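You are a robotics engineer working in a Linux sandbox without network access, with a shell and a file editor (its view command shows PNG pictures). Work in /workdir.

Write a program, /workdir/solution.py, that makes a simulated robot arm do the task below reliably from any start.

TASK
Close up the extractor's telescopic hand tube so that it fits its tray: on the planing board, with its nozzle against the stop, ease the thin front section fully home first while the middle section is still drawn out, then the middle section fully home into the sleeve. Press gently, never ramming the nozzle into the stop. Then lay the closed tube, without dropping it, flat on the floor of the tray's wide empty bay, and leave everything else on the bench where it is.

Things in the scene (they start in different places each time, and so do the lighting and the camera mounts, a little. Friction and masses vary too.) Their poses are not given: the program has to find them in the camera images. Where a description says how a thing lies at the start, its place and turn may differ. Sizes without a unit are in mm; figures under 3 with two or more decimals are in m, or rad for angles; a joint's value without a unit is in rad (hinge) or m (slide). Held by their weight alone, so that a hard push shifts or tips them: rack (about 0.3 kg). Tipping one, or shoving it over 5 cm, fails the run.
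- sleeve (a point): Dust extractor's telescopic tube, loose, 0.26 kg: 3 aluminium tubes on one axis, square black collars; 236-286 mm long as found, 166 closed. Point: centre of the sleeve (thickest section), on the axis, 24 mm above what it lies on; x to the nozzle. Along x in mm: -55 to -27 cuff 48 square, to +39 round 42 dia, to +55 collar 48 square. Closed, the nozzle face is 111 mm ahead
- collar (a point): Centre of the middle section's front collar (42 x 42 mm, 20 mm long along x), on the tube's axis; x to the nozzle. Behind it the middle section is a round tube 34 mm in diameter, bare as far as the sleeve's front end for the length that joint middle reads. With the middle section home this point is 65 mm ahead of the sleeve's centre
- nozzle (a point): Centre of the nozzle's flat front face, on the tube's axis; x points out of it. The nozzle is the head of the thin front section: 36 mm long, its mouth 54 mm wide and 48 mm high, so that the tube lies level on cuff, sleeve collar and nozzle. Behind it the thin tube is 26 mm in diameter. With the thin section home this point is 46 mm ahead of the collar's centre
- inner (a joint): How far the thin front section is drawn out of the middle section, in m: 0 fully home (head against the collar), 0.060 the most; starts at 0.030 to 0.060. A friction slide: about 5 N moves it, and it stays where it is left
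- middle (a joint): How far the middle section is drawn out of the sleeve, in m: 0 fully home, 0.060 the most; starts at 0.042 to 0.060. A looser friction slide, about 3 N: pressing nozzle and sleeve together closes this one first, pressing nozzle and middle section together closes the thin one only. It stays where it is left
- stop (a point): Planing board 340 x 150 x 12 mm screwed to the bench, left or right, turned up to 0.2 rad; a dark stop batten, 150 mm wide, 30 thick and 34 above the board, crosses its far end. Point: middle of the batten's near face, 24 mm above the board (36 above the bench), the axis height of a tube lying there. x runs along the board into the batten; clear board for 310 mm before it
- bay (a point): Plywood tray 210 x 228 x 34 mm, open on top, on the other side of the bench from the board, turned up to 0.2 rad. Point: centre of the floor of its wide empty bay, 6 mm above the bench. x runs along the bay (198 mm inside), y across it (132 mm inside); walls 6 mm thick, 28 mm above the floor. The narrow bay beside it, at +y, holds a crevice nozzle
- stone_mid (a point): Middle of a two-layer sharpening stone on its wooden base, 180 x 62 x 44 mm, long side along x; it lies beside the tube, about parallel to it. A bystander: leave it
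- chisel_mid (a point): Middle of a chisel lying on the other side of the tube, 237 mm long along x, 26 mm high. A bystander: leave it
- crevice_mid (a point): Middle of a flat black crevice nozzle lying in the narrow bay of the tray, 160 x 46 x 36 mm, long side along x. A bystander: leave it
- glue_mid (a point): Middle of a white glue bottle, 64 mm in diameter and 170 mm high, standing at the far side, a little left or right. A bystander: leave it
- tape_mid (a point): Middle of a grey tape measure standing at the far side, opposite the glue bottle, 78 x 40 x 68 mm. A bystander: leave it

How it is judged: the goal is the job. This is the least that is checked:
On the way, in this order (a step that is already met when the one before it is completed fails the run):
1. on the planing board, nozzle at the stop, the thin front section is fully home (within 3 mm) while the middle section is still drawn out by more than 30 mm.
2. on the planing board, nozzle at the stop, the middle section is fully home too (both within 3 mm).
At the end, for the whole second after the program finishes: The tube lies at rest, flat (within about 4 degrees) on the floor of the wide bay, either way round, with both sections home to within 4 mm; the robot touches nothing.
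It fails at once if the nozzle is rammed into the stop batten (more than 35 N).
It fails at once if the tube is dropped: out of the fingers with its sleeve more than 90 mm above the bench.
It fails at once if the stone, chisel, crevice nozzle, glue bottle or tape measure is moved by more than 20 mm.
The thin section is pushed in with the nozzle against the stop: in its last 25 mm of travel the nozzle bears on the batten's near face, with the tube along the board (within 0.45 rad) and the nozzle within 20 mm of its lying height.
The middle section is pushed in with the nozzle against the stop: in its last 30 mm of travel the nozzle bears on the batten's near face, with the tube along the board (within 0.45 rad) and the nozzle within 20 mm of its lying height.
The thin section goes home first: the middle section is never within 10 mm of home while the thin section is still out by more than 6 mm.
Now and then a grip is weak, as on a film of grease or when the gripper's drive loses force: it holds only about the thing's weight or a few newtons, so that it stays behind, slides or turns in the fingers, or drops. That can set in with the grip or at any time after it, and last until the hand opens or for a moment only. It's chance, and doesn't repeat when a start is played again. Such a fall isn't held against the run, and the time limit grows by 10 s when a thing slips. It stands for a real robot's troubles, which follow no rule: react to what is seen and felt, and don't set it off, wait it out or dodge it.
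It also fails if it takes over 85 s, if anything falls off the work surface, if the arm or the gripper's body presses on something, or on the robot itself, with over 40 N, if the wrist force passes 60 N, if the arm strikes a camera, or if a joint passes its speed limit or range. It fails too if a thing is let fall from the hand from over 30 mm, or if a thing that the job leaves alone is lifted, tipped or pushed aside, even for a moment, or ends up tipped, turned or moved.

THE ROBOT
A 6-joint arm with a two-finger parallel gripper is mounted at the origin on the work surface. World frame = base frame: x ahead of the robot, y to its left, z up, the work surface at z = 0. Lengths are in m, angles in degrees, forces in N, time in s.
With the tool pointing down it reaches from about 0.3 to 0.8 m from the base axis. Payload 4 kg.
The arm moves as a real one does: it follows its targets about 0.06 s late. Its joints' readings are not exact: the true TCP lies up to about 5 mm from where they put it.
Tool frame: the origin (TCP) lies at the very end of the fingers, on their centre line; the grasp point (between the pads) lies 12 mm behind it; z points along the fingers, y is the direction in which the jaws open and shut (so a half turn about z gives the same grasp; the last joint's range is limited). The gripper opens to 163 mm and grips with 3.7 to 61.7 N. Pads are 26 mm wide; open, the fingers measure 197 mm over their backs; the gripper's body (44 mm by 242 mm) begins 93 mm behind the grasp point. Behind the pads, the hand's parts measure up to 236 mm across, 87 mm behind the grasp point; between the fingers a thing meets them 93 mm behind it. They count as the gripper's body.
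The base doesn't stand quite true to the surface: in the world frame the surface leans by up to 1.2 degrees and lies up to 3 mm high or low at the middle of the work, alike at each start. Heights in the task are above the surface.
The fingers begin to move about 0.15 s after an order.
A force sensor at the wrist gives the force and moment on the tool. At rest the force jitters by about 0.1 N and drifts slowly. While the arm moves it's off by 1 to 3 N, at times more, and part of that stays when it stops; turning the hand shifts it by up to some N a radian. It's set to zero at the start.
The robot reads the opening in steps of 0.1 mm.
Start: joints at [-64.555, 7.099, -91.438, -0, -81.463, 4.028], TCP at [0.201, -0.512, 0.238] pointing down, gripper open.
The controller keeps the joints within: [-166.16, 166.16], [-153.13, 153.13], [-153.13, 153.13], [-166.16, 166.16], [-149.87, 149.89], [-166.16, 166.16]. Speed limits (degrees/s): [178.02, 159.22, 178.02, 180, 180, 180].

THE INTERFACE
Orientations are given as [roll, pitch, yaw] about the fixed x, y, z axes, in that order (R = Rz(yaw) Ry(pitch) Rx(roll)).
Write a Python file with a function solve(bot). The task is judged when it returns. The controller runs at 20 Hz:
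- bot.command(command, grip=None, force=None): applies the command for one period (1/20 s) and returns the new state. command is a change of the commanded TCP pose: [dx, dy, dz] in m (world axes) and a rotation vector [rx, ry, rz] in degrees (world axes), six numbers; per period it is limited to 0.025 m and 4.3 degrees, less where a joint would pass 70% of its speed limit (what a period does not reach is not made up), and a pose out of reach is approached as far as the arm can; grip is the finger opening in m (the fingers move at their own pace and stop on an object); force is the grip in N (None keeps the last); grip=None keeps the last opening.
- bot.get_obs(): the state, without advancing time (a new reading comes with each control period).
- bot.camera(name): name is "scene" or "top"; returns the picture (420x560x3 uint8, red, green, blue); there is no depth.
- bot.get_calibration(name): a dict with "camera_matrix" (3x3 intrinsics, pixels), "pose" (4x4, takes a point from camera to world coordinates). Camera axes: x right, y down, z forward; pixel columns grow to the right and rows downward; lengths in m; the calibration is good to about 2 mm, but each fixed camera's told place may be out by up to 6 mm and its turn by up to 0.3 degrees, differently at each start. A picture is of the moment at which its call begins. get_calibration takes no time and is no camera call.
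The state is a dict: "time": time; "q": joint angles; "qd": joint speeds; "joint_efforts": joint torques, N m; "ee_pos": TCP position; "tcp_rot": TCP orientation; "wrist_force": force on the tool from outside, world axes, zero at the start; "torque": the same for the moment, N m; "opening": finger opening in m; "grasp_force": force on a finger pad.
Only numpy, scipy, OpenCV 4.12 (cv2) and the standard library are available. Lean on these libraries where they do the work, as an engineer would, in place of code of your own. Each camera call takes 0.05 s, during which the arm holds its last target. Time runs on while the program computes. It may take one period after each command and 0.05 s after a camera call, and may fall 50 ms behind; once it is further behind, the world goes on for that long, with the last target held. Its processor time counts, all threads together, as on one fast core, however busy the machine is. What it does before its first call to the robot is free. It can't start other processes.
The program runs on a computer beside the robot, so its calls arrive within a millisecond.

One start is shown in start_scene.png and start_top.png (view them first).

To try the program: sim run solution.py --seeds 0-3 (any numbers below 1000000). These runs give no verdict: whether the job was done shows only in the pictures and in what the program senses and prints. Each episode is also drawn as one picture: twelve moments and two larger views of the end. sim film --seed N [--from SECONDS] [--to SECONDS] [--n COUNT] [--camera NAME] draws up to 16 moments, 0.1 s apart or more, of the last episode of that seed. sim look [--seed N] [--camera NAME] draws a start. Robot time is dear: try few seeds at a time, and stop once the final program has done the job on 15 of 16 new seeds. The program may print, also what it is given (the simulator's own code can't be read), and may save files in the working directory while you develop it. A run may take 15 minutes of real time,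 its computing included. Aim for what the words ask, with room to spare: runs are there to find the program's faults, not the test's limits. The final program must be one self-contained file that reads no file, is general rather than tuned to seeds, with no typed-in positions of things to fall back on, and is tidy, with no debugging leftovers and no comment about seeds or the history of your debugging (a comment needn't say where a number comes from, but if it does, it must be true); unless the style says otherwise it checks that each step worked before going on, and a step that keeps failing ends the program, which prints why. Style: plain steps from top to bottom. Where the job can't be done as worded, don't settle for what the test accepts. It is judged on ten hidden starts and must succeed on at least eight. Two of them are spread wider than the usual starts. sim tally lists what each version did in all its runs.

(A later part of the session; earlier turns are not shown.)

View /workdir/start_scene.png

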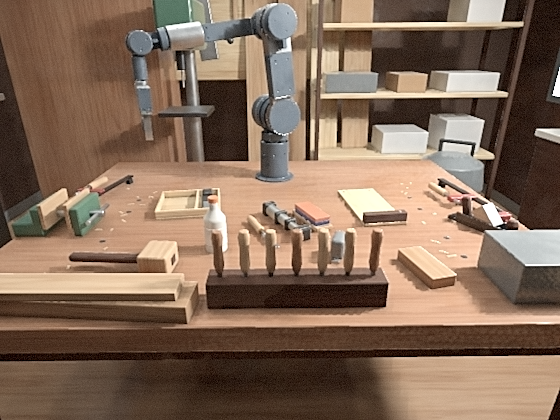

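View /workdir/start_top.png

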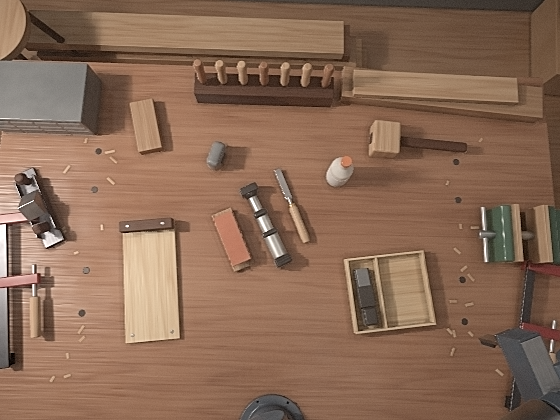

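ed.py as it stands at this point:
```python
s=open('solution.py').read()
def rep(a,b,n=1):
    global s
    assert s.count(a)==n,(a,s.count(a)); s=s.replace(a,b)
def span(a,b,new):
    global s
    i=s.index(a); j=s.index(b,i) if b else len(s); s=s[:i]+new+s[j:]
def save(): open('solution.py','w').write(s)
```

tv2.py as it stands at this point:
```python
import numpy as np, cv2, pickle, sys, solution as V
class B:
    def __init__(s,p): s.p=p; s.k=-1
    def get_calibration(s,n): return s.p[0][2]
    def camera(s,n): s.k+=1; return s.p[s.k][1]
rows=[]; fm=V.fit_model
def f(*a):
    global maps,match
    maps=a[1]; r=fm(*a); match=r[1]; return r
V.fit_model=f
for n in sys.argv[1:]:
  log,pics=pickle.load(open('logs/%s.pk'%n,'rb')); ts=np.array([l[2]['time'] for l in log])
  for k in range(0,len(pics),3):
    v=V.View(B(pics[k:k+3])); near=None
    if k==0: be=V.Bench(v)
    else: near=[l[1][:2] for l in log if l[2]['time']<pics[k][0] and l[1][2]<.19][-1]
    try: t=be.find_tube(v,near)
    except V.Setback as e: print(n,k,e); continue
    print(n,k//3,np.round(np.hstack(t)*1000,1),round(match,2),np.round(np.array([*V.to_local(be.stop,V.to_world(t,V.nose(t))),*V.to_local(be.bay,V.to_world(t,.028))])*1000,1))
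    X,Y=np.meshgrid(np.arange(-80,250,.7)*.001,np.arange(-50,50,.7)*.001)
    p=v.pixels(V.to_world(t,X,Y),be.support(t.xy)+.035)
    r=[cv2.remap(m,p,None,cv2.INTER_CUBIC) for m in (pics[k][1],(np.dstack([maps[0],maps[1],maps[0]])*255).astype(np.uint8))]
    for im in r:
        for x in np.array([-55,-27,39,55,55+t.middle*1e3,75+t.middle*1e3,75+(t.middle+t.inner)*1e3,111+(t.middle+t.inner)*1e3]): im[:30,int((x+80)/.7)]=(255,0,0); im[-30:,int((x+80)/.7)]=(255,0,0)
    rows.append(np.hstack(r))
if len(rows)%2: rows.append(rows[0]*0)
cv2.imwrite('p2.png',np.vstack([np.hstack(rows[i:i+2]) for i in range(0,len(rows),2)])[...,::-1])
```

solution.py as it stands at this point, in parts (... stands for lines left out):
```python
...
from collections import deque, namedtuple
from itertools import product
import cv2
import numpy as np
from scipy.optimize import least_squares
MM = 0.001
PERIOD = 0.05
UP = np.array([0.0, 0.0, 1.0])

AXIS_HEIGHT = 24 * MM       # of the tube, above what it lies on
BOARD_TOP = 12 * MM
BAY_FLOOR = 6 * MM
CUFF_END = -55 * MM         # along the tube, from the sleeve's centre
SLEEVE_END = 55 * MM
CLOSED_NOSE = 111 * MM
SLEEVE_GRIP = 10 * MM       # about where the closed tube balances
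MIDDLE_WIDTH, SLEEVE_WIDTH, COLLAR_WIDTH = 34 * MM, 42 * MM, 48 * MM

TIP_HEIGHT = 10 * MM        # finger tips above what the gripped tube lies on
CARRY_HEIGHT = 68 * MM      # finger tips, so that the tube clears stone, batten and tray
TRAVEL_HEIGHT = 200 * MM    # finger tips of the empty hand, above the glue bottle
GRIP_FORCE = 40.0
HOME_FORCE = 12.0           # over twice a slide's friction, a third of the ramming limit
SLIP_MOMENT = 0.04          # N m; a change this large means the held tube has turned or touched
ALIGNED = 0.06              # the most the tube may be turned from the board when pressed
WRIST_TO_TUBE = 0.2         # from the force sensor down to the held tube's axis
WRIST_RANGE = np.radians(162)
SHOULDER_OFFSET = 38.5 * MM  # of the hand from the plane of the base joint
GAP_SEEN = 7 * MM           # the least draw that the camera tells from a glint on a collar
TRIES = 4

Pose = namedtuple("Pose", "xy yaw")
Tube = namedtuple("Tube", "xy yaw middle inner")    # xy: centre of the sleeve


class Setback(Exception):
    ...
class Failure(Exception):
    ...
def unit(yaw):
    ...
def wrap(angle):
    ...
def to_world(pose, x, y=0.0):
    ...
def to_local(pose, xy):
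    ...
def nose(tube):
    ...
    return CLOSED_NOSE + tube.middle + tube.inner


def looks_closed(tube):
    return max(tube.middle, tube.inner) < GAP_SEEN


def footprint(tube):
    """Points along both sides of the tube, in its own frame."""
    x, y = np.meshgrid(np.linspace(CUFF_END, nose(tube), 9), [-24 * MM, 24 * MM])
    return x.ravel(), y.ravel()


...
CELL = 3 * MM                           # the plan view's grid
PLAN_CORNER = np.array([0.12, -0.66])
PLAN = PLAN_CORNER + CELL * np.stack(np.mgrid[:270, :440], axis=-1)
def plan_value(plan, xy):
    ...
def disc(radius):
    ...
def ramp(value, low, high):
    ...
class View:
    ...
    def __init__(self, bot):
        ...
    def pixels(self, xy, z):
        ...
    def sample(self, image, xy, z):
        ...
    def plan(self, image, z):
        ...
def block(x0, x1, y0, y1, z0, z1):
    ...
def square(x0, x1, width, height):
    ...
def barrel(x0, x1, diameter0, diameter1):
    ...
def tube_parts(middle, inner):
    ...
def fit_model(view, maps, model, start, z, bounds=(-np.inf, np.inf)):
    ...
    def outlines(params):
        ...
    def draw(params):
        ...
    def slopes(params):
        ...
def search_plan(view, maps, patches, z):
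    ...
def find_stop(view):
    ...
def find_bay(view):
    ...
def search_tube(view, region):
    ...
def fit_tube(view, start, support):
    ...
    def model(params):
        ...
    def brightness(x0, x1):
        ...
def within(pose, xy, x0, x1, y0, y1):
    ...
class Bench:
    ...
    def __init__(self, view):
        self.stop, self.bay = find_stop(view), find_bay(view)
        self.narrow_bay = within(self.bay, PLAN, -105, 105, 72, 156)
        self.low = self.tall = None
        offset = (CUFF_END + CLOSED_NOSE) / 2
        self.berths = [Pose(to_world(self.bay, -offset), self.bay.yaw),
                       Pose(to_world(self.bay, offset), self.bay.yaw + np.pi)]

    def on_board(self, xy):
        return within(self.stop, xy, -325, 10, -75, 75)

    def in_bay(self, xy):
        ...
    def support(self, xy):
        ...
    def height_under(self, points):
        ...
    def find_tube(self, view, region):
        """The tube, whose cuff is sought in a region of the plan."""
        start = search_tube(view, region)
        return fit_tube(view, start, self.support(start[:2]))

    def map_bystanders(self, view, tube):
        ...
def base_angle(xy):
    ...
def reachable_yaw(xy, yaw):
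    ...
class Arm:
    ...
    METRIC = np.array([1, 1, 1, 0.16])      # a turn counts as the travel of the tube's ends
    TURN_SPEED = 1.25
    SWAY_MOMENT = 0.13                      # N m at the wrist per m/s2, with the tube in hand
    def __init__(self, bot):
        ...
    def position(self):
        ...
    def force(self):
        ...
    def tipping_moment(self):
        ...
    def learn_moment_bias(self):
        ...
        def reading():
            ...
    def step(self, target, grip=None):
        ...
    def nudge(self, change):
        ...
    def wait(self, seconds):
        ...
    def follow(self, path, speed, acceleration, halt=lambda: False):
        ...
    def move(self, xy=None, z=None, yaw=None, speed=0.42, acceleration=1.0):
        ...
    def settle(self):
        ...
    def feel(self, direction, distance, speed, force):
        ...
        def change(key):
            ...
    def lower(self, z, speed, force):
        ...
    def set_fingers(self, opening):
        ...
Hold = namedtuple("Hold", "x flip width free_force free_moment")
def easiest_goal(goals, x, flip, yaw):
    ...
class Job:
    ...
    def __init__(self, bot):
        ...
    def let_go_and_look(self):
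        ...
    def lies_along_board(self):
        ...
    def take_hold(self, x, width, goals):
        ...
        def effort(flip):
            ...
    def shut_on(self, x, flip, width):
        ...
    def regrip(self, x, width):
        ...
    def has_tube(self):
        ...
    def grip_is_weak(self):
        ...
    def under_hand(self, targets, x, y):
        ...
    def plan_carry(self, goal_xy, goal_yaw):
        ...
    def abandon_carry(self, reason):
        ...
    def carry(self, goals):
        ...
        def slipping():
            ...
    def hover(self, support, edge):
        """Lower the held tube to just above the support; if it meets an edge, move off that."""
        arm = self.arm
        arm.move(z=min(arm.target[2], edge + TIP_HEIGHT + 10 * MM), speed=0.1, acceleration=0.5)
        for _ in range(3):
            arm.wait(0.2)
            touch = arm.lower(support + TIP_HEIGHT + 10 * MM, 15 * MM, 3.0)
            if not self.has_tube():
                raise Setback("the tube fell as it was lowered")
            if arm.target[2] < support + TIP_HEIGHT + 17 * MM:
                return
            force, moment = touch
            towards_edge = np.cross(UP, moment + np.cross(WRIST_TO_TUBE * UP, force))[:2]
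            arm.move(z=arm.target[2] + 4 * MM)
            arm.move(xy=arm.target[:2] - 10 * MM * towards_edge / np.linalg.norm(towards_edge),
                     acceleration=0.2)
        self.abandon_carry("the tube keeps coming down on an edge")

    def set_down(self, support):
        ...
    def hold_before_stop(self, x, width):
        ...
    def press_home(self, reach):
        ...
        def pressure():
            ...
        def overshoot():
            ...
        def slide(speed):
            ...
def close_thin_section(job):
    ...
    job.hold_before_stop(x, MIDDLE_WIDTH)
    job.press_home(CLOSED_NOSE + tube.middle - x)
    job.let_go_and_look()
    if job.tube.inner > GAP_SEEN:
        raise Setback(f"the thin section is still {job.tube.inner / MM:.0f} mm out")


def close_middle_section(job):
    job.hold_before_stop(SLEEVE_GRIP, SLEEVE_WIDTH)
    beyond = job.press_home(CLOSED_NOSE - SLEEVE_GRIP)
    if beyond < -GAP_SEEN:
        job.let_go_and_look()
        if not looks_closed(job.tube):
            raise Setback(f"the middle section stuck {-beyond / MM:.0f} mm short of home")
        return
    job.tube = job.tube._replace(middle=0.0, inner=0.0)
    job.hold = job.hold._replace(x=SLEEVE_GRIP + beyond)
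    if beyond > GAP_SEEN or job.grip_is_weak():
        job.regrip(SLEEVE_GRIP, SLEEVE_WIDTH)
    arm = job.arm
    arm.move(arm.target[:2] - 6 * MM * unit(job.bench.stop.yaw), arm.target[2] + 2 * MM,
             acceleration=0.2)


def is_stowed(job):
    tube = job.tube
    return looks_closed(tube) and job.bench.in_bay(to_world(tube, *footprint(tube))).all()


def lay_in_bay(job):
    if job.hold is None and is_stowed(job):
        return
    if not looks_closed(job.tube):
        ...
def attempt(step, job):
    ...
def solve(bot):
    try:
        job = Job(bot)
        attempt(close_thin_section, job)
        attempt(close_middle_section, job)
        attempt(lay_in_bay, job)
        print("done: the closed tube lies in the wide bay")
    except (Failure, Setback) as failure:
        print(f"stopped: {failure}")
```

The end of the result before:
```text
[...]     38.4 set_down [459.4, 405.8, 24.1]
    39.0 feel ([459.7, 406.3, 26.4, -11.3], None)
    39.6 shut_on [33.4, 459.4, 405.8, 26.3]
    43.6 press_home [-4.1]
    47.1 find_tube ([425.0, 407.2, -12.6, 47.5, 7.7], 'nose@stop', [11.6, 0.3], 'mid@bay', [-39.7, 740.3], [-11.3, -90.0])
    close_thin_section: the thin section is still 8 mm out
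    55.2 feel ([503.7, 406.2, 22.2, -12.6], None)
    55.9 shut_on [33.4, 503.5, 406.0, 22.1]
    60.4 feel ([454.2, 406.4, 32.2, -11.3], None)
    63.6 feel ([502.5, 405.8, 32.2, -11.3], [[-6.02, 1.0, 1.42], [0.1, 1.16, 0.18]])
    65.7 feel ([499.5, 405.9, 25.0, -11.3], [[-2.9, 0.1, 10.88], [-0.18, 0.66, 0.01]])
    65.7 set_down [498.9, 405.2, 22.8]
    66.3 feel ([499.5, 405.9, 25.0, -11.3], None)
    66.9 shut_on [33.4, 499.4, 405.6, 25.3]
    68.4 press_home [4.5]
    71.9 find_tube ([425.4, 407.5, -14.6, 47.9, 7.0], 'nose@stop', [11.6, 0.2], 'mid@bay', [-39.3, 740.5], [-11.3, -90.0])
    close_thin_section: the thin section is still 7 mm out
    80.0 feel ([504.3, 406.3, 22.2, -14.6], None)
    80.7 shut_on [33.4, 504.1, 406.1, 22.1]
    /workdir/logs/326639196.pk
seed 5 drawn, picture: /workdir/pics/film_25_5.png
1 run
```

```bash
cd /workdir; python3 - <<'E'
s=open('tv2.py').read()
s=s.replace("t=be.find_tube(v,near)","t=be.find_tube(v,~be.narrow_bay&((abs(V.PLAN[...,1])<.4) if near is None else np.linalg.norm(V.PLAN-near,axis=2)<.22))")
open('tv2.py','w').write(s)
E
python3 tv2.py 326639196 101849144
```

View /workdir/p2.png

```text
326639196 0 [ 541.7   74.  2560.7   45.3   29.8] 0.86 [-190.9 -231.1   53.8  429.9]
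326639196 1 [ 540.8   74.2 2548.1   46.2   29.2] 0.86 [-190.8 -228.7   53.1  430.4]
326639196 2 [425.  407.2 -12.6  47.5   7.7] 0.74 [ 1.160e+01  3.000e-01 -3.970e+01  7.403e+02]
326639196 3 [425.4 407.5 -14.6  47.9   7. ] 0.73 [ 1.160e+01  2.000e-01 -3.930e+01  7.405e+02]
101849144 0 [ 451.5 -153.2  201.8   55.6   32. ] 0.86 [  79.6  273.2  140.3 -395.6]
101849144 1 [ 400.3 -391.     6.1   55.8    2.3] 0.81 [   1.    -2.9  119.1 -643.2]
101849144 2 [374.2 270.1 -94.7   0.    0. ] 0.79 [-79.3 647.2  14.3   7.2]
```

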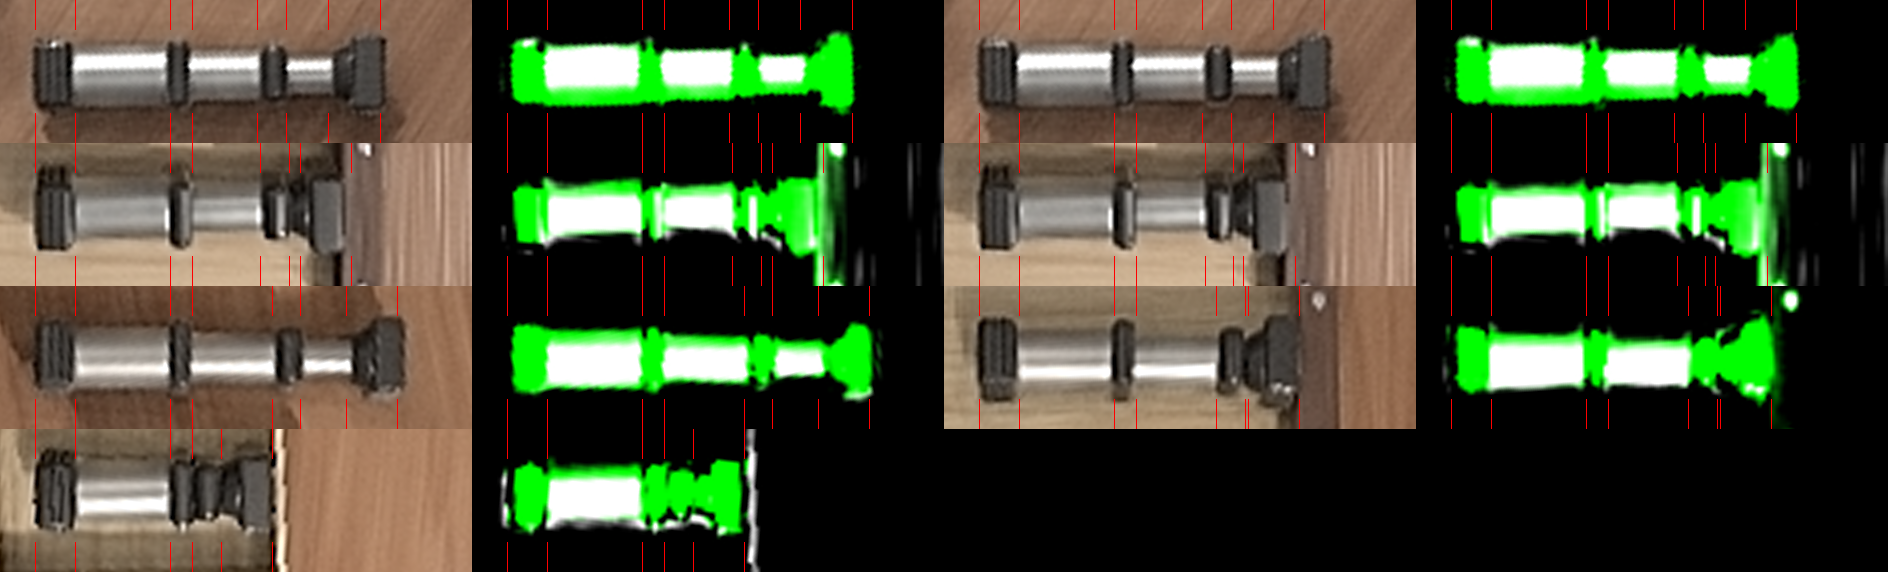

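```bash
cd /workdir; python3 - <<'E'
from ed import *
rep('''        self.low = self.tall = None
''','''        self.low = self.tall = None
        # In glare the batten looks as grey as the nozzle; this is taken out of later views.
        batten = block(-6, 60, -95, 95, 0, 46)
        outline = view.pixels(to_world(self.stop, batten[:, 0], batten[:, 1]), batten[:, 2])
        zone = cv2.fillConvexPoly(np.zeros_like(view.grey), cv2.convexHull(outline).astype(int), 1)
        self.glare = zone * cv2.GaussianBlur(view.grey, (0, 0), 0.7)
''')
rep('''        start = search_tube(view, region)
''','''        view.grey = view.grey * (1 - ramp(self.glare, 0.0, 0.6))
        start = search_tube(view, region)
''')
rep("xy, -325, 10, -75, 75","xy, -325, 15, -75, 75")
rep("GAP_SEEN = 7 * MM ","GAP_SEEN = 8 * MM ")
rep("- 10 * MM * towards_edge","- 13 * MM * towards_edge")
rep("if beyond > GAP_SEEN or","if beyond > 7 * MM or")
save()
E
python3 tv2.py $(ls logs | sed 's/.pk//') 
```

```text
101849144 0 [ 451.5 -153.2  201.8   55.6   32. ] 0.86 [  79.6  273.2  140.3 -395.6]
101849144 1 [ 400.3 -391.     6.1   55.8    2.3] 0.81 [   1.1   -2.9  119.1 -643.2]
101849144 2 [374.2 270.1 -94.7   0.    0. ] 0.79 [-79.3 647.2  14.3   7.2]
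209998301 0 [  613.4   171.7 -2439.9    56.     35.6] 0.89 [-132.4 -337.8  111.3  498.3]
209998301 1 [ 521.7  336.  -871.1   55.4   35.5] 0.79 [  75.7 -220.5   38.7  651.1]
209998301 2 [388.5 373.3 116.4  55.1   3. ] 0.8 [ 5.400e+00  6.000e-01 -9.180e+01  6.966e+02]
209998301 3 [ 391.6 -326.2 -155.8    0.     0. ] 0.81 [-134.5 -724.5    2.8   -4.2]
326639196 0 [ 541.7   74.  2560.7   45.3   29.8] 0.86 [-190.9 -231.1   53.8  429.9]
326639196 1 [ 540.8   74.2 2548.1   46.2   29.2] 0.86 [-190.8 -228.7   53.1  430.4]
326639196 2 [425.2 407.4 -19.6  46.2   0.5] 0.74 [ 3.200e+00 -6.000e-01 -3.960e+01  7.403e+02]
326639196 3 [ 4.253e+02  4.079e+02 -2.780e+01  4.630e+01  2.000e-01] 0.73 [  3.1  -1.4 -39.4 740.6]
38224068 0 [ 482.8  -78.  1843.4   46.1   57.6] 0.85 [-206.3  422.5   22.7 -396.1]
38224068 1 [ 486.7 -298.2   28.9   47.7    0. ] 0.84 [   0.9   -6.5   98.5 -633.8]
38224068 2 [ 434.8   82.9 -177.6    0.     0. ] 0.85 [ -89.3  353.4   -9.3 -270.5]
38224068 3 [ 484.6  350.5 -152.8    0.     0. ] 0.77 [-3.07e+01  6.22e+02 -1.00e-01  2.30e+00]
547952149 0 [  605.3    16.  -1690.1    46.     36.8] 0.81 [  41.   266.9  226.6 -197.3]
547952149 1 [ 372.1 -431.9   -7.    49.6    1.9] 0.73 [   2.7    8.8   63.3 -634. ]
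547952149 2 [373.  214.  -91.6   0.    0. ] 0.68 [-71.3 643.5   6.3   7.1]
551225684 0 [ 684.6 -172.4 2248.    41.7   43.9] 0.81 [ 101.   317.6  215.1 -468.5]
551225684 1 [ 338.1 -358.6   85.    41.3    0.6] 0.8 [   2.1   -1.4 -110.  -633.3]
551225684 2 [373.9 287.2 127.9   0.    0. ] 0.8 [ 51.7 643.7   9.3   3.6]
557125075 0 [ 692.6   72.6 3136.6   53.4   43.7] 0.88 [ -84.6 -298.3  254.6  436.7]
557125075 1 [385.3 371.   50.3  54.4   2.2] 0.82 [  1.1   3.1   3.3 736.4]
557125075 2 [ 377.5 -365.3   -7.5    0.     0. ] 0.8 [-105.9 -737.4   -4.5   -1.5]
558172139 0 [ 660.4  -61.  2369.9   52.2   60. ] 0.75 [ -30.6 -177.   165.6  432.1]
558172139 1 [ 391.6  283.9 -115.2   49.2    0. ] 0.79 [-4.000e-01 -1.500e+00 -1.010e+02  7.176e+02]
558172139 2 [ 384.3 -447.4 -162.8    0.     0. ] 0.76 [  27.7 -734.     1.1   -7.9]
70239415 0 [ 692.6   72.6 3136.6   53.4   43.7] 0.88 [ -84.6 -298.3  254.6  436.7]
70239415 1 [386.2 371.1  56.1  54.    2.1] 0.83 [  1.6   4.1   4.1 736.7]
70239415 2 [  385.8  -360.1 -1013.9     0.      0. ] 0.76 [-155.1 -823.    -9.4  -19.9]
858159313 0 [487.5 -28.8 877.2  45.   47.3] 0.83 [ 121.7  354.2  -26.6 -376.2]
858159313 1 [ 348.3 -189.9  561.8   46.9   45.3] 0.86 [  -8.7  163.8 -186.5 -518.9]
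858159313 2 [ 400.5 -266.9  147.3   45.4    2.1] 0.84 [   1.3   -2.1 -145.9 -615. ]
858159313 3 [448.8 368.1 181.8   0.    0. ] 0.76 [105.8 621.    9.1   3.7]
89845834 0 [  605.3    16.  -1690.1    46.     36.8] 0.81 [  41.   266.9  226.6 -197.3]
89845834 1 [ 372.7 -431.6  -15.3   49.3    2.3] 0.73 [   3.4    7.7   63.9 -633.9]
999253313 0 [  469.8    71.2 -1715.8    49.9    24.5] 0.79 [-169.5 -474.3   94.5  408. ]
999253313 1 [424.5 359.3  66.2  49.    3.4] 0.78 [ 1.200e+00 -6.000e-01  1.414e+02  7.225e+02]
999253313 2 [ 417.6 -388.6  205.6    0.     0. ] 0.76 [-100.3 -732.2   -6.4   -6.8]
```

```bash
cd /workdir; python3 - <<'E'
from ed import *
rep("block(-6, 60, -95, 95, 0, 46)","block(-6, 60, -80, 80, 0, 46)")
rep('''mm out")


def close_middle''','''mm out")
    print(f"thin section home, middle section still {job.tube.middle / MM:.0f} mm out")


def close_middle''')
span("def close_middle_section","def is_stowed",'''def close_middle_section(job):
    arm = job.arm
    job.hold_before_stop(SLEEVE_GRIP, SLEEVE_WIDTH)
    beyond = job.press_home(CLOSED_NOSE - SLEEVE_GRIP)
    if beyond < -GAP_SEEN:
        job.let_go_and_look()
        if not looks_closed(job.tube):
            raise Setback(f"the middle section stuck {-beyond / MM:.0f} mm short of home")
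    else:
        job.tube = job.tube._replace(middle=0.0, inner=0.0)
        job.hold = job.hold._replace(x=SLEEVE_GRIP + beyond)
        if beyond > 7 * MM or job.grip_is_weak():
            print("the grip slipped on the sleeve: gripping again")
            job.regrip(SLEEVE_GRIP, SLEEVE_WIDTH)
        # Clear of the stop, so that the nozzle does not scrape up it.
        arm.move(arm.target[:2] - 6 * MM * unit(job.bench.stop.yaw), arm.target[2] + 2 * MM,
                 acceleration=0.2)
    print("middle section home")


''')
rep('''        print("done: the closed tube lies in the wide bay")
''','''        along, across = to_local(job.bench.bay, to_world(job.tube, CLOSED_CENTRE))
        print(f"done: the closed tube lies in the bay, {along / MM:.0f} mm along it "
              f"and {across / MM:.0f} mm across it from the centre")
''')
rep('''        offset = (CUFF_END + CLOSED_NOSE) / 2
        self.berths = [Pose(to_world(self.bay, -offset), self.bay.yaw),
                       Pose(to_world(self.bay, offset), self.bay.yaw + np.pi)]
''','')
rep('''        self.narrow_bay =''','''        # The closed tube's pose in the middle of the bay, either way round.
        self.berths = [Pose(to_world(self.bay, -CLOSED_CENTRE), self.bay.yaw),
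                       Pose(to_world(self.bay, CLOSED_CENTRE), self.bay.yaw + np.pi)]
        self.narrow_bay =''')
rep("CLOSED_NOSE = 111 * MM\n","CLOSED_NOSE = 111 * MM\nCLOSED_CENTRE = (CUFF_END + CLOSED_NOSE) / 2\n")
save()
E
python3 -m pyflakes solution.py 2>&1 | head; awk 'length>100' solution.py; sed -n 1,48p solution.py; sed -n '/^class Bench/,$p' solution.py
```

```text
"""Close the telescopic tube against the planing stop and lay it in the tray.

The hand holds the tube by its bare middle section and presses the nozzle on the stop,
which closes the thin section only. It then holds the sleeve, presses again, and carries
the closed tube to the tray. Each step is checked by feel and with the top camera.

Lengths are in m, forces in N and angles in rad unless said otherwise.
"""
from collections import deque, namedtuple
from itertools import product

import cv2
import numpy as np
from scipy.optimize import least_squares

MM = 0.001
PERIOD = 0.05
UP = np.array([0.0, 0.0, 1.0])

AXIS_HEIGHT = 24 * MM       # of the tube, above what it lies on
BOARD_TOP = 12 * MM
BAY_FLOOR = 6 * MM
CUFF_END = -55 * MM         # along the tube, from the sleeve's centre
SLEEVE_END = 55 * MM
CLOSED_NOSE = 111 * MM
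CLOSED_CENTRE = (CUFF_END + CLOSED_NOSE) / 2
SLEEVE_GRIP = 10 * MM       # about where the closed tube balances
MIDDLE_WIDTH, SLEEVE_WIDTH, COLLAR_WIDTH = 34 * MM, 42 * MM, 48 * MM

TIP_HEIGHT = 10 * MM        # finger tips above what the gripped tube lies on
CARRY_HEIGHT = 68 * MM      # finger tips, so that the tube clears stone, batten and tray
TRAVEL_HEIGHT = 200 * MM    # finger tips of the empty hand, above the glue bottle
GRIP_FORCE = 40.0
HOME_FORCE = 12.0           # over twice a slide's friction, a third of the ramming limit
SLIP_MOMENT = 0.04          # N m; a change this large means the held tube has turned or touched
ALIGNED = 0.06              # the most the tube may be turned from the board when pressed
WRIST_TO_TUBE = 0.2         # from the force sensor down to the held tube's axis
WRIST_RANGE = np.radians(162)
SHOULDER_OFFSET = 38.5 * MM  # of the hand from the plane of the base joint
GAP_SEEN = 8 * MM           # the least draw that the camera tells from a glint on a collar
TRIES = 4

Pose = namedtuple("Pose", "xy yaw")
Tube = namedtuple("Tube", "xy yaw middle inner")    # xy: centre of the sleeve


class Setback(Exception):
    """A step did not work, but can be tried again."""
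class Bench:
    """The board, the tray and the things to keep clear of, as first seen."""

    def __init__(self, view):
        self.stop, self.bay = find_stop(view), find_bay(view)
        # The closed tube's pose in the middle of the bay, either way round.
        self.berths = [Pose(to_world(self.bay, -CLOSED_CENTRE), self.bay.yaw),
                       Pose(to_world(self.bay, CLOSED_CENTRE), self.bay.yaw + np.pi)]
        self.narrow_bay = within(self.bay, PLAN, -105, 105, 72, 156)
        self.low = self.tall = None
        # In glare the batten looks as grey as the nozzle; this is taken out of later views.
        batten = block(-6, 60, -80, 80, 0, 46)
        outline = view.pixels(to_world(self.stop, batten[:, 0], batten[:, 1]), batten[:, 2])
        zone = cv2.fillConvexPoly(np.zeros_like(view.grey), cv2.convexHull(outline).astype(int), 1)
        self.glare = zone * cv2.GaussianBlur(view.grey, (0, 0), 0.7)

    def on_board(self, xy):
        return within(self.stop, xy, -325, 15, -75, 75)

    def in_bay(self, xy):
        return within(self.bay, xy, -98, 98, -69, 69)

    def support(self, xy):
        """Height of what a tube at the point lies on."""
        return BOARD_TOP if self.on_board(xy) else BAY_FLOOR if self.in_bay(xy) else 0.0

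    def height_under(self, points):
        """The most that a tube over the points could be propped up by."""
        if plan_value(self.low, points).any() or within(self.stop, points, -10, 40, -85, 85).any():
            return 46 * MM
        if within(self.bay, points, -115, 115, -82, 166).any():
            return 34 * MM
        return BOARD_TOP if within(self.stop, points, -330, 0, -99, 99).any() else 0.0

    def find_tube(self, view, region):
        """The tube, whose cuff is sought in a region of the plan."""
        view.grey = view.grey * (1 - ramp(self.glare, 0.0, 0.6))
        start = search_tube(view, region)
        return fit_tube(view, start, self.support(start[:2]))

    def map_bystanders(self, view, tube):
        """Plan maps of the low things, which a carried tube clears, and of the tall ones."""
        known = (within(tube, PLAN, -65, nose(tube) / MM + 10, -38, 38)
                 | within(self.stop, PLAN, -325, 45, -95, 95)
                 | within(self.bay, PLAN, -120, 120, -90, 175))
        surround = cv2.medianBlur(np.minimum(100 * view.light, 255).astype(np.uint8), 41) / 100
        pale = ramp(view.light / (surround + 0.01), 1.1, 1.3)
        grey, red, pale = (((view.plan(m, 30 * MM) > 0.4) & ~known).astype(np.uint8)
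                           for m in (view.grey, view.red, np.maximum(pale, view.pine)))
        things = cv2.morphologyEx(grey | red | pale, cv2.MORPH_OPEN, disc(6 * MM))
        self.low = (cv2.dilate(things, disc(18 * MM)) > 0) | self.narrow_bay
        # Of the grey things, only the glue bottle and the tape measure are this stout.
        stout = cv2.morphologyEx(grey, cv2.MORPH_OPEN, disc(15 * MM))
        self.tall = cv2.dilate(stout & (PLAN[..., 0] > self.stop.xy[0]), disc(15 * MM)) > 0


# ------------------------------------------------------------------ moving

def base_angle(xy):
    """The base joint's angle with the hand over xy; the last joint is at this minus the yaw."""
    x, y = xy[..., 0], xy[..., 1]
    return np.arctan2(y, x) + np.arcsin(SHOULDER_OFFSET / np.maximum(np.hypot(x, y), 0.1))


def reachable_yaw(xy, yaw):
    return np.clip(yaw, base_angle(xy) - WRIST_RANGE, base_angle(xy) + WRIST_RANGE)


class Arm:
    """The arm with its hand pointing down; a target is (x, y, z, yaw)."""

    METRIC = np.array([1, 1, 1, 0.16])      # a turn counts as the travel of the tube's ends
    TURN_SPEED = 1.25
    SWAY_MOMENT = 0.13                      # N m at the wrist per m/s2, with the tube in hand

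    def __init__(self, bot):
        self.bot = bot
        self.state = bot.get_obs()
        self.recent = deque([self.state] * 7, maxlen=7)
        self.target = np.r_[self.position, np.radians(self.state["tcp_rot"][2])]
        self.moment_bias = 0j

    @property
    def position(self):
        return np.array(self.state["ee_pos"])

    @property
    def force(self):
        return np.array(self.state["wrist_force"])

    @property
    def tipping_moment(self):
        """The level wrist moment of the last quarter second, less that of accelerating.

        It is a complex number in the hand's frame: about the tube (real), about the jaws.
        """
        places = np.array([complex(*s["ee_pos"][:2]) for s in self.recent])
        moments = np.array([complex(*s["torque"][:2]) for s in self.recent])[1:-1]
        yaws = np.radians([s["tcp_rot"][2] for s in self.recent])[1:-1]
        sway = 1j * self.SWAY_MOMENT * np.diff(places, 2) / PERIOD ** 2
        return np.mean((moments + self.moment_bias - sway) * np.exp(-1j * yaws))

    def learn_moment_bias(self):
        """Turn the empty hand to learn how turning shifts the moment reading."""
        def reading():
            self.wait(0.35)
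            moments = [complex(*s["torque"][:2]) for s in self.recent]
            return np.mean(moments[3:]), np.exp(1j * self.target[3])

        moment0, turn0 = reading()
        self.move(yaw=self.target[3] + 1.1)
        moment1, turn1 = reading()
        self.moment_bias = (moment1 - moment0) / (turn1 - turn0) * turn0 - moment0

    def step(self, target, grip=None):
        target = np.r_[target[:3], reachable_yaw(target[:2], target[3])]
        change = target - self.target
        self.state = self.bot.command([*change[:3], 0, 0, np.degrees(change[3])], grip, GRIP_FORCE)
        self.recent.append(self.state)
        self.target = target

    def nudge(self, change):
        self.step(self.target + np.r_[change, 0])

    def wait(self, seconds):
        for _ in range(round(seconds / PERIOD)):
            self.step(self.target)

    def follow(self, path, speed, acceleration, halt=lambda: False):
        """Run along the targets. Returns False if halt() cut it short."""
        path = np.vstack([self.target, path])
        lengths = np.linalg.norm(np.diff(path, axis=0) * self.METRIC, axis=1) + 1e-9
        marks = np.r_[0, np.cumsum(lengths)]
        turning = np.max(abs(np.diff(path[:, 3])) / np.maximum(lengths, 1e-5))
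        speed = min(speed, self.TURN_SPEED / max(turning, 1e-6))
        done = pace = 0.0
        while done < marks[-1]:
            pace = min(pace + acceleration * PERIOD, speed,
                       np.sqrt(2 * acceleration * (marks[-1] - done)))
            done += pace * PERIOD
            self.step(np.array([np.interp(done, marks, column) for column in path.T]))
            if halt():
                return False
        return True

    def move(self, xy=None, z=None, yaw=None, speed=0.42, acceleration=1.0):
        goal = self.target.copy()
        for index, value in ((slice(2), xy), (2, z), (3, yaw)):
            if value is not None:
                goal[index] = value
        self.follow([goal], speed, acceleration)

    def settle(self):
        """Come to rest in free air, and make up what the controller did not reach."""
        for _ in range(3):
            self.wait(0.25)
            goal = self.target
            yaw = goal[3] + wrap(np.radians(self.state["tcp_rot"][2]) - goal[3])
            if np.linalg.norm(self.position - goal[:3]) < 5 * MM and abs(yaw - goal[3]) < 0.02:
                return
            self.target = np.r_[self.position, yaw]
            self.follow([goal], 0.1, 0.35)
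        raise Failure("the arm cannot reach its target")

    def feel(self, direction, distance, speed, force):
        """Go the distance; on meeting the force, back off until it is gone.

        Returns the change in the wrist's (force, moment) at the touch, or None.
        """
        free = self.state

        def change(key):
            return np.subtract(self.state[key], free[key])

        for _ in range(round(distance / (speed * PERIOD))):
            self.nudge(speed * PERIOD * direction)
            if -change("wrist_force") @ direction > force:
                touch = change("wrist_force"), change("torque")
                for back in (2, 1, 1, 1, 1):
                    self.nudge(-back * MM * direction)
                    self.wait(0.1)
                    if -change("wrist_force") @ direction < force:
                        break
                return touch
        return None

    def lower(self, z, speed, force):
        return self.feel(-UP, self.target[2] - z, speed, force)

    def set_fingers(self, opening):
        """Open or shut the fingers, wait until they stand still and return their opening."""
        self.step(self.target, opening)
        self.wait(0.2)
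        for _ in range(40):
            before = self.state["opening"]
            self.wait(0.1)
            if abs(self.state["opening"] - before) < 0.3 * MM:
                break
        return self.state["opening"]


# ------------------------------------------------------------------ handling the tube

# x: where on the tube the fingers are; flip: the hand's yaw minus the tube's;
# width: the opening; free_force, free_moment: the wrist's readings before the fingers shut.
Hold = namedtuple("Hold", "x flip width free_force free_moment")


def easiest_goal(goals, x, flip, yaw):
    """Of the poses for a tube held at x, the one the wrist turns to best: (effort, xy, yaw)."""
    options = []
    for goal, turns in product(goals, (-1, 0, 1)):
        xy = to_world(goal, x)
        end = yaw + wrap(goal.yaw + flip - yaw) + 2 * np.pi * turns
        options.append((100 * abs(end - reachable_yaw(xy, end)) + 2 * abs(end - yaw), xy, end))
    return min(options, key=lambda option: option[0])


class Job:
    """What is known of the bench and the tube, and the ways to handle it."""

    def __init__(self, bot):
        self.bot, self.arm = bot, Arm(bot)
        view = View(bot)
        self.bench = bench = Bench(view)
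        between = abs(PLAN[..., 1]) < max(abs(bench.stop.xy[1]), abs(bench.bay.xy[1]))
        self.tube = bench.find_tube(view, between & ~bench.narrow_bay)
        bench.map_bystanders(view, self.tube)
        self.hold = None
        self.board_z = None     # the finger tips' height with the tube on the board, once felt
        self.arm.learn_moment_bias()

    def let_go_and_look(self):
        """Open the hand, take it out of the camera's way and find the tube."""
        arm = self.arm
        here = arm.target[:2]
        if arm.state["opening"] > 20 * MM:
            arm.set_fingers(max(arm.state["opening"] + 10 * MM, 62 * MM))
        self.hold = None
        arm.move(z=TRAVEL_HEIGHT)
        bearing = np.arctan2(here[1], here[0])
        distance = np.linalg.norm(PLAN - here, axis=2)
        for swing, region in ((1.0, (distance < 0.22) & ~self.bench.narrow_bay),
                              (1.5, distance < 0.35)):
            arm.move(xy=0.42 * unit(bearing - np.copysign(swing, bearing)))
            arm.wait(0.1)
            try:
                self.tube = self.bench.find_tube(View(self.bot), region)
                return
            except Setback as setback:
                print(setback)
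        raise Failure("the tube cannot be found")

    def lies_along_board(self):
        tube, bench = self.tube, self.bench
        return (self.board_z is not None
                and bench.on_board(to_world(tube, *footprint(tube))).all()
                and abs(wrap(tube.yaw - bench.stop.yaw)) < ALIGNED)

    def take_hold(self, x, width, goals):
        """Grip the tube at x along it, where it is width thick, so as to reach one of the goals."""
        arm, tube, bench = self.arm, self.tube, self.bench
        xy = to_world(tube, x)

        def effort(flip):
            yaw = tube.yaw + flip
            return (300 * abs(yaw - reachable_yaw(xy, yaw)) + abs(yaw - arm.target[3])
                    + easiest_goal(goals, x, flip, yaw)[0])

        flip = min(np.pi * np.arange(-2, 3), key=effort)
        on_board = self.lies_along_board()
        arm.step(arm.target, (92 if on_board else 74) * MM)
        arm.move(xy, TRAVEL_HEIGHT, tube.yaw + flip)
        arm.settle()
        if on_board:
            start, end = self.board_z + 6 * MM, self.board_z
        else:
            prop = bench.height_under(to_world(tube, footprint(tube)[0]))
            start, end = prop + 2 * AXIS_HEIGHT + 10 * MM, bench.support(xy) + TIP_HEIGHT
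        arm.move(z=start, speed=0.25)
        arm.wait(0.15)
        arm.lower(end, 15 * MM, 4.0)
        self.shut_on(x, flip, width)

    def shut_on(self, x, flip, width):
        """Shut the fingers; if they meet a collar beside the middle section, move off it."""
        arm = self.arm
        for _ in range(3):
            arm.wait(0.15)
            free_force, free_moment = arm.force, arm.tipping_moment
            opening = arm.set_fingers(0.0)
            if abs(opening - width) < 2.5 * MM:
                self.hold = Hold(x, flip, opening, free_force, free_moment)
                return
            if width != MIDDLE_WIDTH or not width < opening < COLLAR_WIDTH + 3 * MM:
                break
            shift = 8 * MM if opening > COLLAR_WIDTH - 3 * MM else -8 * MM
            arm.set_fingers(64 * MM)
            arm.move(xy=arm.target[:2] + shift * unit(arm.target[3] - flip))
            arm.wait(0.2)
        raise Setback(f"the fingers shut to {opening / MM:.0f} mm, not {width / MM:.0f} mm")

    def regrip(self, x, width):
        """Let the tube settle on the board and grip it again, at x along it."""
        arm, hold = self.arm, self.hold
        arm.set_fingers(60 * MM)
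        arm.move(arm.target[:2] + (x - hold.x) * unit(arm.target[3] - hold.flip),
                 max(arm.target[2], BOARD_TOP + TIP_HEIGHT - 2 * MM))
        arm.lower(BOARD_TOP + TIP_HEIGHT + 5 * MM, 15 * MM, 4.0)
        self.board_z = arm.target[2]
        self.shut_on(x, hold.flip, width)

    def has_tube(self):
        return self.arm.state["opening"] > self.hold.width - 4 * MM

    def grip_is_weak(self):
        return self.arm.state["grasp_force"] < GRIP_FORCE / 2

    def under_hand(self, targets, x, y):
        """Where points of the held tube are, for each of the hand's targets."""
        points = (targets[..., :1] + 1j * targets[..., 1:2]
                  + np.exp(1j * (targets[..., 3:] - self.hold.flip)) * (x - self.hold.x + 1j * y))
        return np.stack([points.real, points.imag], axis=-1)

    def plan_carry(self, goal_xy, goal_yaw):
        """A smooth, level path that keeps off the tall things and crosses few low ones."""
        bench, start = self.bench, self.arm.target
        goal = np.r_[goal_xy, start[2], goal_yaw]
        bends = np.array([(x, y, start[2], start[3] + share * (goal_yaw - start[3]))
                          for x, y, share in product(np.arange(0.15, 0.7, 0.05),
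                                                     np.arange(-0.4, 0.41, 0.08), (0, 0.5, 1))]
                         + [(start + goal) / 2])
        t = np.linspace(0, 1, 40)[:, None]
        paths = (1 - t) ** 2 * start + 2 * t * (1 - t) * bends[:, None] + t ** 2 * goal
        tube_points = self.under_hand(paths, *footprint(self.tube))
        hand_ends = self.under_hand(paths, self.hold.x, np.array([-0.12, 0.12]))
        room = cv2.distanceTransform((~bench.tall).astype(np.uint8), cv2.DIST_L2, 3) * CELL
        crowding = np.maximum(1 - plan_value(room, tube_points).min(axis=2) / (40 * MM), 0)
        toll = (1 + 100 * crowding ** 2
                + 20 * plan_value(bench.tall, hand_ends).any(axis=2)
                + 6 * plan_value(bench.low, tube_points).mean(axis=2)
                + 1000 * np.maximum(0.31 - np.linalg.norm(paths[..., :2], axis=2), 0)
                + 20 * abs(paths[..., 3] - reachable_yaw(paths[..., :2], paths[..., 3])))
        lengths = np.linalg.norm(np.diff(paths, axis=1) * Arm.METRIC, axis=2)
        return paths[np.argmin(np.sum(lengths * (toll[:, 1:] + toll[:, :-1]), axis=1))]

    def abandon_carry(self, reason):
        """Lay down what is still in the fingers, where it is."""
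        self.arm.wait(0.25)
        if self.has_tube():
            self.arm.lower(TIP_HEIGHT - 8 * MM, 15 * MM, 6.0)
        raise Setback(reason)

    def carry(self, goals):
        """Lift the held tube and bring it over one of the goals, feeling for slips."""
        arm, hold = self.arm, self.hold
        arm.move(z=max(CARRY_HEIGHT, arm.target[2] + 30 * MM), speed=0.1, acceleration=0.4)
        path = self.plan_carry(*easiest_goal(goals, hold.x, hold.flip, arm.target[3])[1:])
        arm.wait(0.4)
        level = arm.tipping_moment
        # Held level by its middle section the tube is tail-heavy; if not, its cuff has sunk.
        sunk = hold.x > SLEEVE_END and abs((level - hold.free_moment).imag) < 0.03
        if not self.has_tube() or self.grip_is_weak() or sunk:
            self.abandon_carry("the tube slipped as it was lifted")
        weakened = False

        def slipping():
            nonlocal weakened, level
            weakened |= self.grip_is_weak()
            level += (arm.tipping_moment - level) * PERIOD / 1.5    # follows the sensor's drift
            if not self.has_tube() or abs(arm.tipping_moment - level) > SLIP_MOMENT:
                return True
            below = self.under_hand(arm.target, *footprint(self.tube))
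            return weakened and self.bench.height_under(below) == 0

        if not arm.follow(path, 0.2, 0.35, slipping):
            self.abandon_carry("the tube slipped on the way")
        arm.settle()

    def hover(self, support, edge):
        """Lower the held tube to just above the support; if it meets an edge, move off that."""
        arm = self.arm
        arm.move(z=min(arm.target[2], edge + TIP_HEIGHT + 10 * MM), speed=0.1, acceleration=0.5)
        for _ in range(3):
            arm.wait(0.2)
            touch = arm.lower(support + TIP_HEIGHT + 10 * MM, 15 * MM, 3.0)
            if not self.has_tube():
                raise Setback("the tube fell as it was lowered")
            if arm.target[2] < support + TIP_HEIGHT + 17 * MM:
                return
            force, moment = touch
            towards_edge = np.cross(UP, moment + np.cross(WRIST_TO_TUBE * UP, force))[:2]
            arm.move(z=arm.target[2] + 4 * MM)
            arm.move(xy=arm.target[:2] - 13 * MM * towards_edge / np.linalg.norm(towards_edge),
                     acceleration=0.2)
        self.abandon_carry("the tube keeps coming down on an edge")

    def set_down(self, support):
        if not self.arm.lower(support - 10 * MM, 7 * MM, 5.0) or not self.has_tube():
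            raise Setback("the tube was lost as it was set down")

    def hold_before_stop(self, x, width):
        """End with the tube on the board, nozzle towards the stop, gripped at x along it."""
        arm, stop = self.arm, self.bench.stop
        if self.lies_along_board():
            self.take_hold(x, width, self.bench.berths)
            return
        goals = [Pose(to_world(stop, -nose(self.tube) - 38 * MM), stop.yaw)]
        self.take_hold(x, width, goals)
        self.carry(goals)
        self.hover(BOARD_TOP, BOARD_TOP + 34 * MM)
        ahead = np.r_[unit(stop.yaw), 0]
        arm.feel(ahead, 75 * MM, 18 * MM, 3.0)
        arm.move(xy=arm.target[:2] - 3 * MM * ahead[:2])
        self.set_down(BOARD_TOP)
        if abs(wrap(arm.target[3] - self.hold.flip - stop.yaw)) > ALIGNED:
            raise Setback("the wrist could not turn the tube all the way")
        self.regrip(x, width)

    def press_home(self, reach):
        """Slide the held tube into the stop until it stands firm, then ease off.

        reach is how far the nozzle's face should then be ahead of the fingers.
        Returns how much farther than that the fingers went.
        """
        arm, hold, stop = self.arm, self.hold, self.bench.stop
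        ahead = np.r_[unit(stop.yaw), 0]

        def pressure():
            return (hold.free_force - arm.force) @ ahead

        def overshoot():
            return to_local(stop, arm.position[:2])[0] + reach

        def slide(speed):
            # The hand follows the board's height, so that the tube bears on it by weight alone.
            rise = np.clip(0.012 * (arm.force[2] - hold.free_force[2]), -0.03, 0.1) * MM
            arm.nudge(speed * PERIOD * ahead + rise * UP)

        while pressure() < HOME_FORCE:
            if overshoot() > 55 * MM or not self.has_tube():
                raise Setback("the tube never stood firm against the stop")
            slide(12 * MM)
        arm.wait(0.3)
        beyond = overshoot()
        for _ in range(12):
            if pressure() < 3.0:
                break
            slide(-10 * MM)
        return beyond


# ------------------------------------------------------------------ the steps

def close_thin_section(job):
    tube = job.tube
    if tube.middle < 30 * MM:
        raise Failure("the middle section is pushed in too far to close the thin one first")
    x = SLEEVE_END + tube.middle / 2
    job.hold_before_stop(x, MIDDLE_WIDTH)
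    job.press_home(CLOSED_NOSE + tube.middle - x)
    job.let_go_and_look()
    if job.tube.inner > GAP_SEEN:
        raise Setback(f"the thin section is still {job.tube.inner / MM:.0f} mm out")
    print(f"thin section home, middle section still {job.tube.middle / MM:.0f} mm out")


def close_middle_section(job):
    arm = job.arm
    job.hold_before_stop(SLEEVE_GRIP, SLEEVE_WIDTH)
    beyond = job.press_home(CLOSED_NOSE - SLEEVE_GRIP)
    if beyond < -GAP_SEEN:
        job.let_go_and_look()
        if not looks_closed(job.tube):
            raise Setback(f"the middle section stuck {-beyond / MM:.0f} mm short of home")
    else:
        job.tube = job.tube._replace(middle=0.0, inner=0.0)
        job.hold = job.hold._replace(x=SLEEVE_GRIP + beyond)
        if beyond > 7 * MM or job.grip_is_weak():
            print("the grip slipped on the sleeve: gripping again")
            job.regrip(SLEEVE_GRIP, SLEEVE_WIDTH)
        # Clear of the stop, so that the nozzle does not scrape up it.
        arm.move(arm.target[:2] - 6 * MM * unit(job.bench.stop.yaw), arm.target[2] + 2 * MM,
                 acceleration=0.2)
    print("middle section home")


def is_stowed(job):
    tube = job.tube
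    return looks_closed(tube) and job.bench.in_bay(to_world(tube, *footprint(tube))).all()


def lay_in_bay(job):
    if job.hold is None and is_stowed(job):
        return
    if not looks_closed(job.tube):
        close_middle_section(job)
    if job.hold is None:
        job.take_hold(SLEEVE_GRIP, SLEEVE_WIDTH, job.bench.berths)
    job.carry(job.bench.berths)
    job.hover(BAY_FLOOR, BAY_FLOOR + 28 * MM)
    job.set_down(BAY_FLOOR)
    job.let_go_and_look()
    if not is_stowed(job):
        raise Setback("the tube does not lie closed within the bay")


def attempt(step, job):
    """Do the step; after a setback let go, find the tube and try again."""
    for _ in range(TRIES):
        try:
            return step(job)
        except Setback as setback:
            print(f"{step.__name__}: {setback}")
            if job.arm.target[2] < TRAVEL_HEIGHT - MM:
                job.let_go_and_look()
    raise Failure(f"{step.__name__} went wrong {TRIES} times")


def solve(bot):
    try:
        job = Job(bot)
        attempt(close_thin_section, job)
        attempt(close_middle_section, job)
        attempt(lay_in_bay, job)
        along, across = to_local(job.bench.bay, to_world(job.tube, CLOSED_CENTRE))
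        print(f"done: the closed tube lies in the bay, {along / MM:.0f} mm along it "
              f"and {across / MM:.0f} mm across it from the centre")
    except (Failure, Setback) as failure:
        print(f"stopped: {failure}")
```

```bash
cd /workdir; python3 - <<'E'
from ed import *
rep('''        self.take_hold(x, width, goals)
        self.carry(goals)
        self.hover(BOARD_TOP, BOARD_TOP + 34 * MM)
        ahead = np.r_[unit(stop.yaw), 0]
        arm.feel(ahead, 75 * MM, 18 * MM, 3.0)
        arm.move(xy=arm.target[:2] - 3 * MM * ahead[:2])
''','''        level = self.bench.height_under(centre_line(self.tube)) <= BOARD_TOP
        self.take_hold(x, width, goals)
        self.carry(goals)
        self.hover(BOARD_TOP, BOARD_TOP + 34 * MM)
        if level:
            # Feel for the stop; the nozzle of a tube picked up aslant could pass over it.
            arm.feel(np.r_[unit(stop.yaw), 0], 75 * MM, 18 * MM, 3.0)
            arm.move(xy=arm.target[:2] - 3 * MM * unit(stop.yaw))
''')
rep("bench.height_under(to_world(tube, footprint(tube)[0]))","bench.height_under(centre_line(tube))")
rep('''def footprint(tube):''','''def centre_line(tube):
    return to_world(tube, np.linspace(CUFF_END, nose(tube), 12))


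def footprint(tube):''')
save()
E
sim run solution.py --seeds 200-205
```

```text
seed 200: ran (54.68 s, 1.68 s of it while the program computed)
  peaks (forces smoothed over 0.04 s; joint_speed as a share of its limit): {'wrist_N': 17.9, 'joint_speed': 0.62}
  printed:
    thin section home, middle section still 50 mm out
    middle section home
    done: the closed tube lies in the bay, 3 mm along it and 0 mm across it from the centre
seed 201: ran (52.97 s, 1.12 s of it while the program computed)
  peaks (forces smoothed over 0.04 s; joint_speed as a share of its limit): {'wrist_N': 20.45, 'joint_speed': 0.48}
  printed:
    thin section home, middle section still 47 mm out
    middle section home
    done: the closed tube lies in the bay, 4 mm along it and 8 mm across it from the centre
seed 202: ran (54.9 s, 1.4 s of it while the program computed)
  peaks (forces smoothed over 0.04 s; joint_speed as a share of its limit): {'wrist_N': 18.18, 'joint_speed': 0.61}
  printed:
    thin section home, middle section still 48 mm out
    middle section home
    done: the closed tube lies in the bay, -1 mm along it and -3 mm across it from the centre
seed 203: ran (54.41 s, 1.16 s of it while the program computed)
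  peaks (forces smoothed over 0.04 s; joint_speed as a share of its limit): {'wrist_N': 18.85, 'joint_speed': 0.61}
  printed:
    thin section home, middle section still 55 mm out
    middle section home
    done: the closed tube lies in the bay, 1 mm along it and 11 mm across it from the centre
seed 204: ran (52.02 s, 1.17 s of it while the program computed)
  peaks (forces smoothed over 0.04 s; joint_speed as a share of its limit): {'wrist_N': 20.14, 'joint_speed': 0.4}
  printed:
    thin section home, middle section still 44 mm out
    middle section home
    done: the closed tube lies in the bay, -4 mm along it and -6 mm across it from the centre
seed 205: ran (53.07 s, 0.82 s of it while the program computed)
  peaks (forces smoothed over 0.04 s; joint_speed as a share of its limit): {'wrist_N': 18.93, 'joint_speed': 0.55}
  printed:
    thin section home, middle section still 42 mm out
    middle section home
    done: the closed tube lies in the bay, -0 mm along it and 6 mm across it from the centre
seed 200 drawn, picture: /workdir/pics/film_31_200.png
seed 201 drawn, picture: /workdir/pics/film_31_201.png
seed 202 drawn, picture: /workdir/pics/film_31_202.png
seed 203 drawn, picture: /workdir/pics/film_31_203.png
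seed 204 drawn, picture: /workdir/pics/film_31_204.png
seed 205 drawn, picture: /workdir/pics/film_31_205.png
6 run
```

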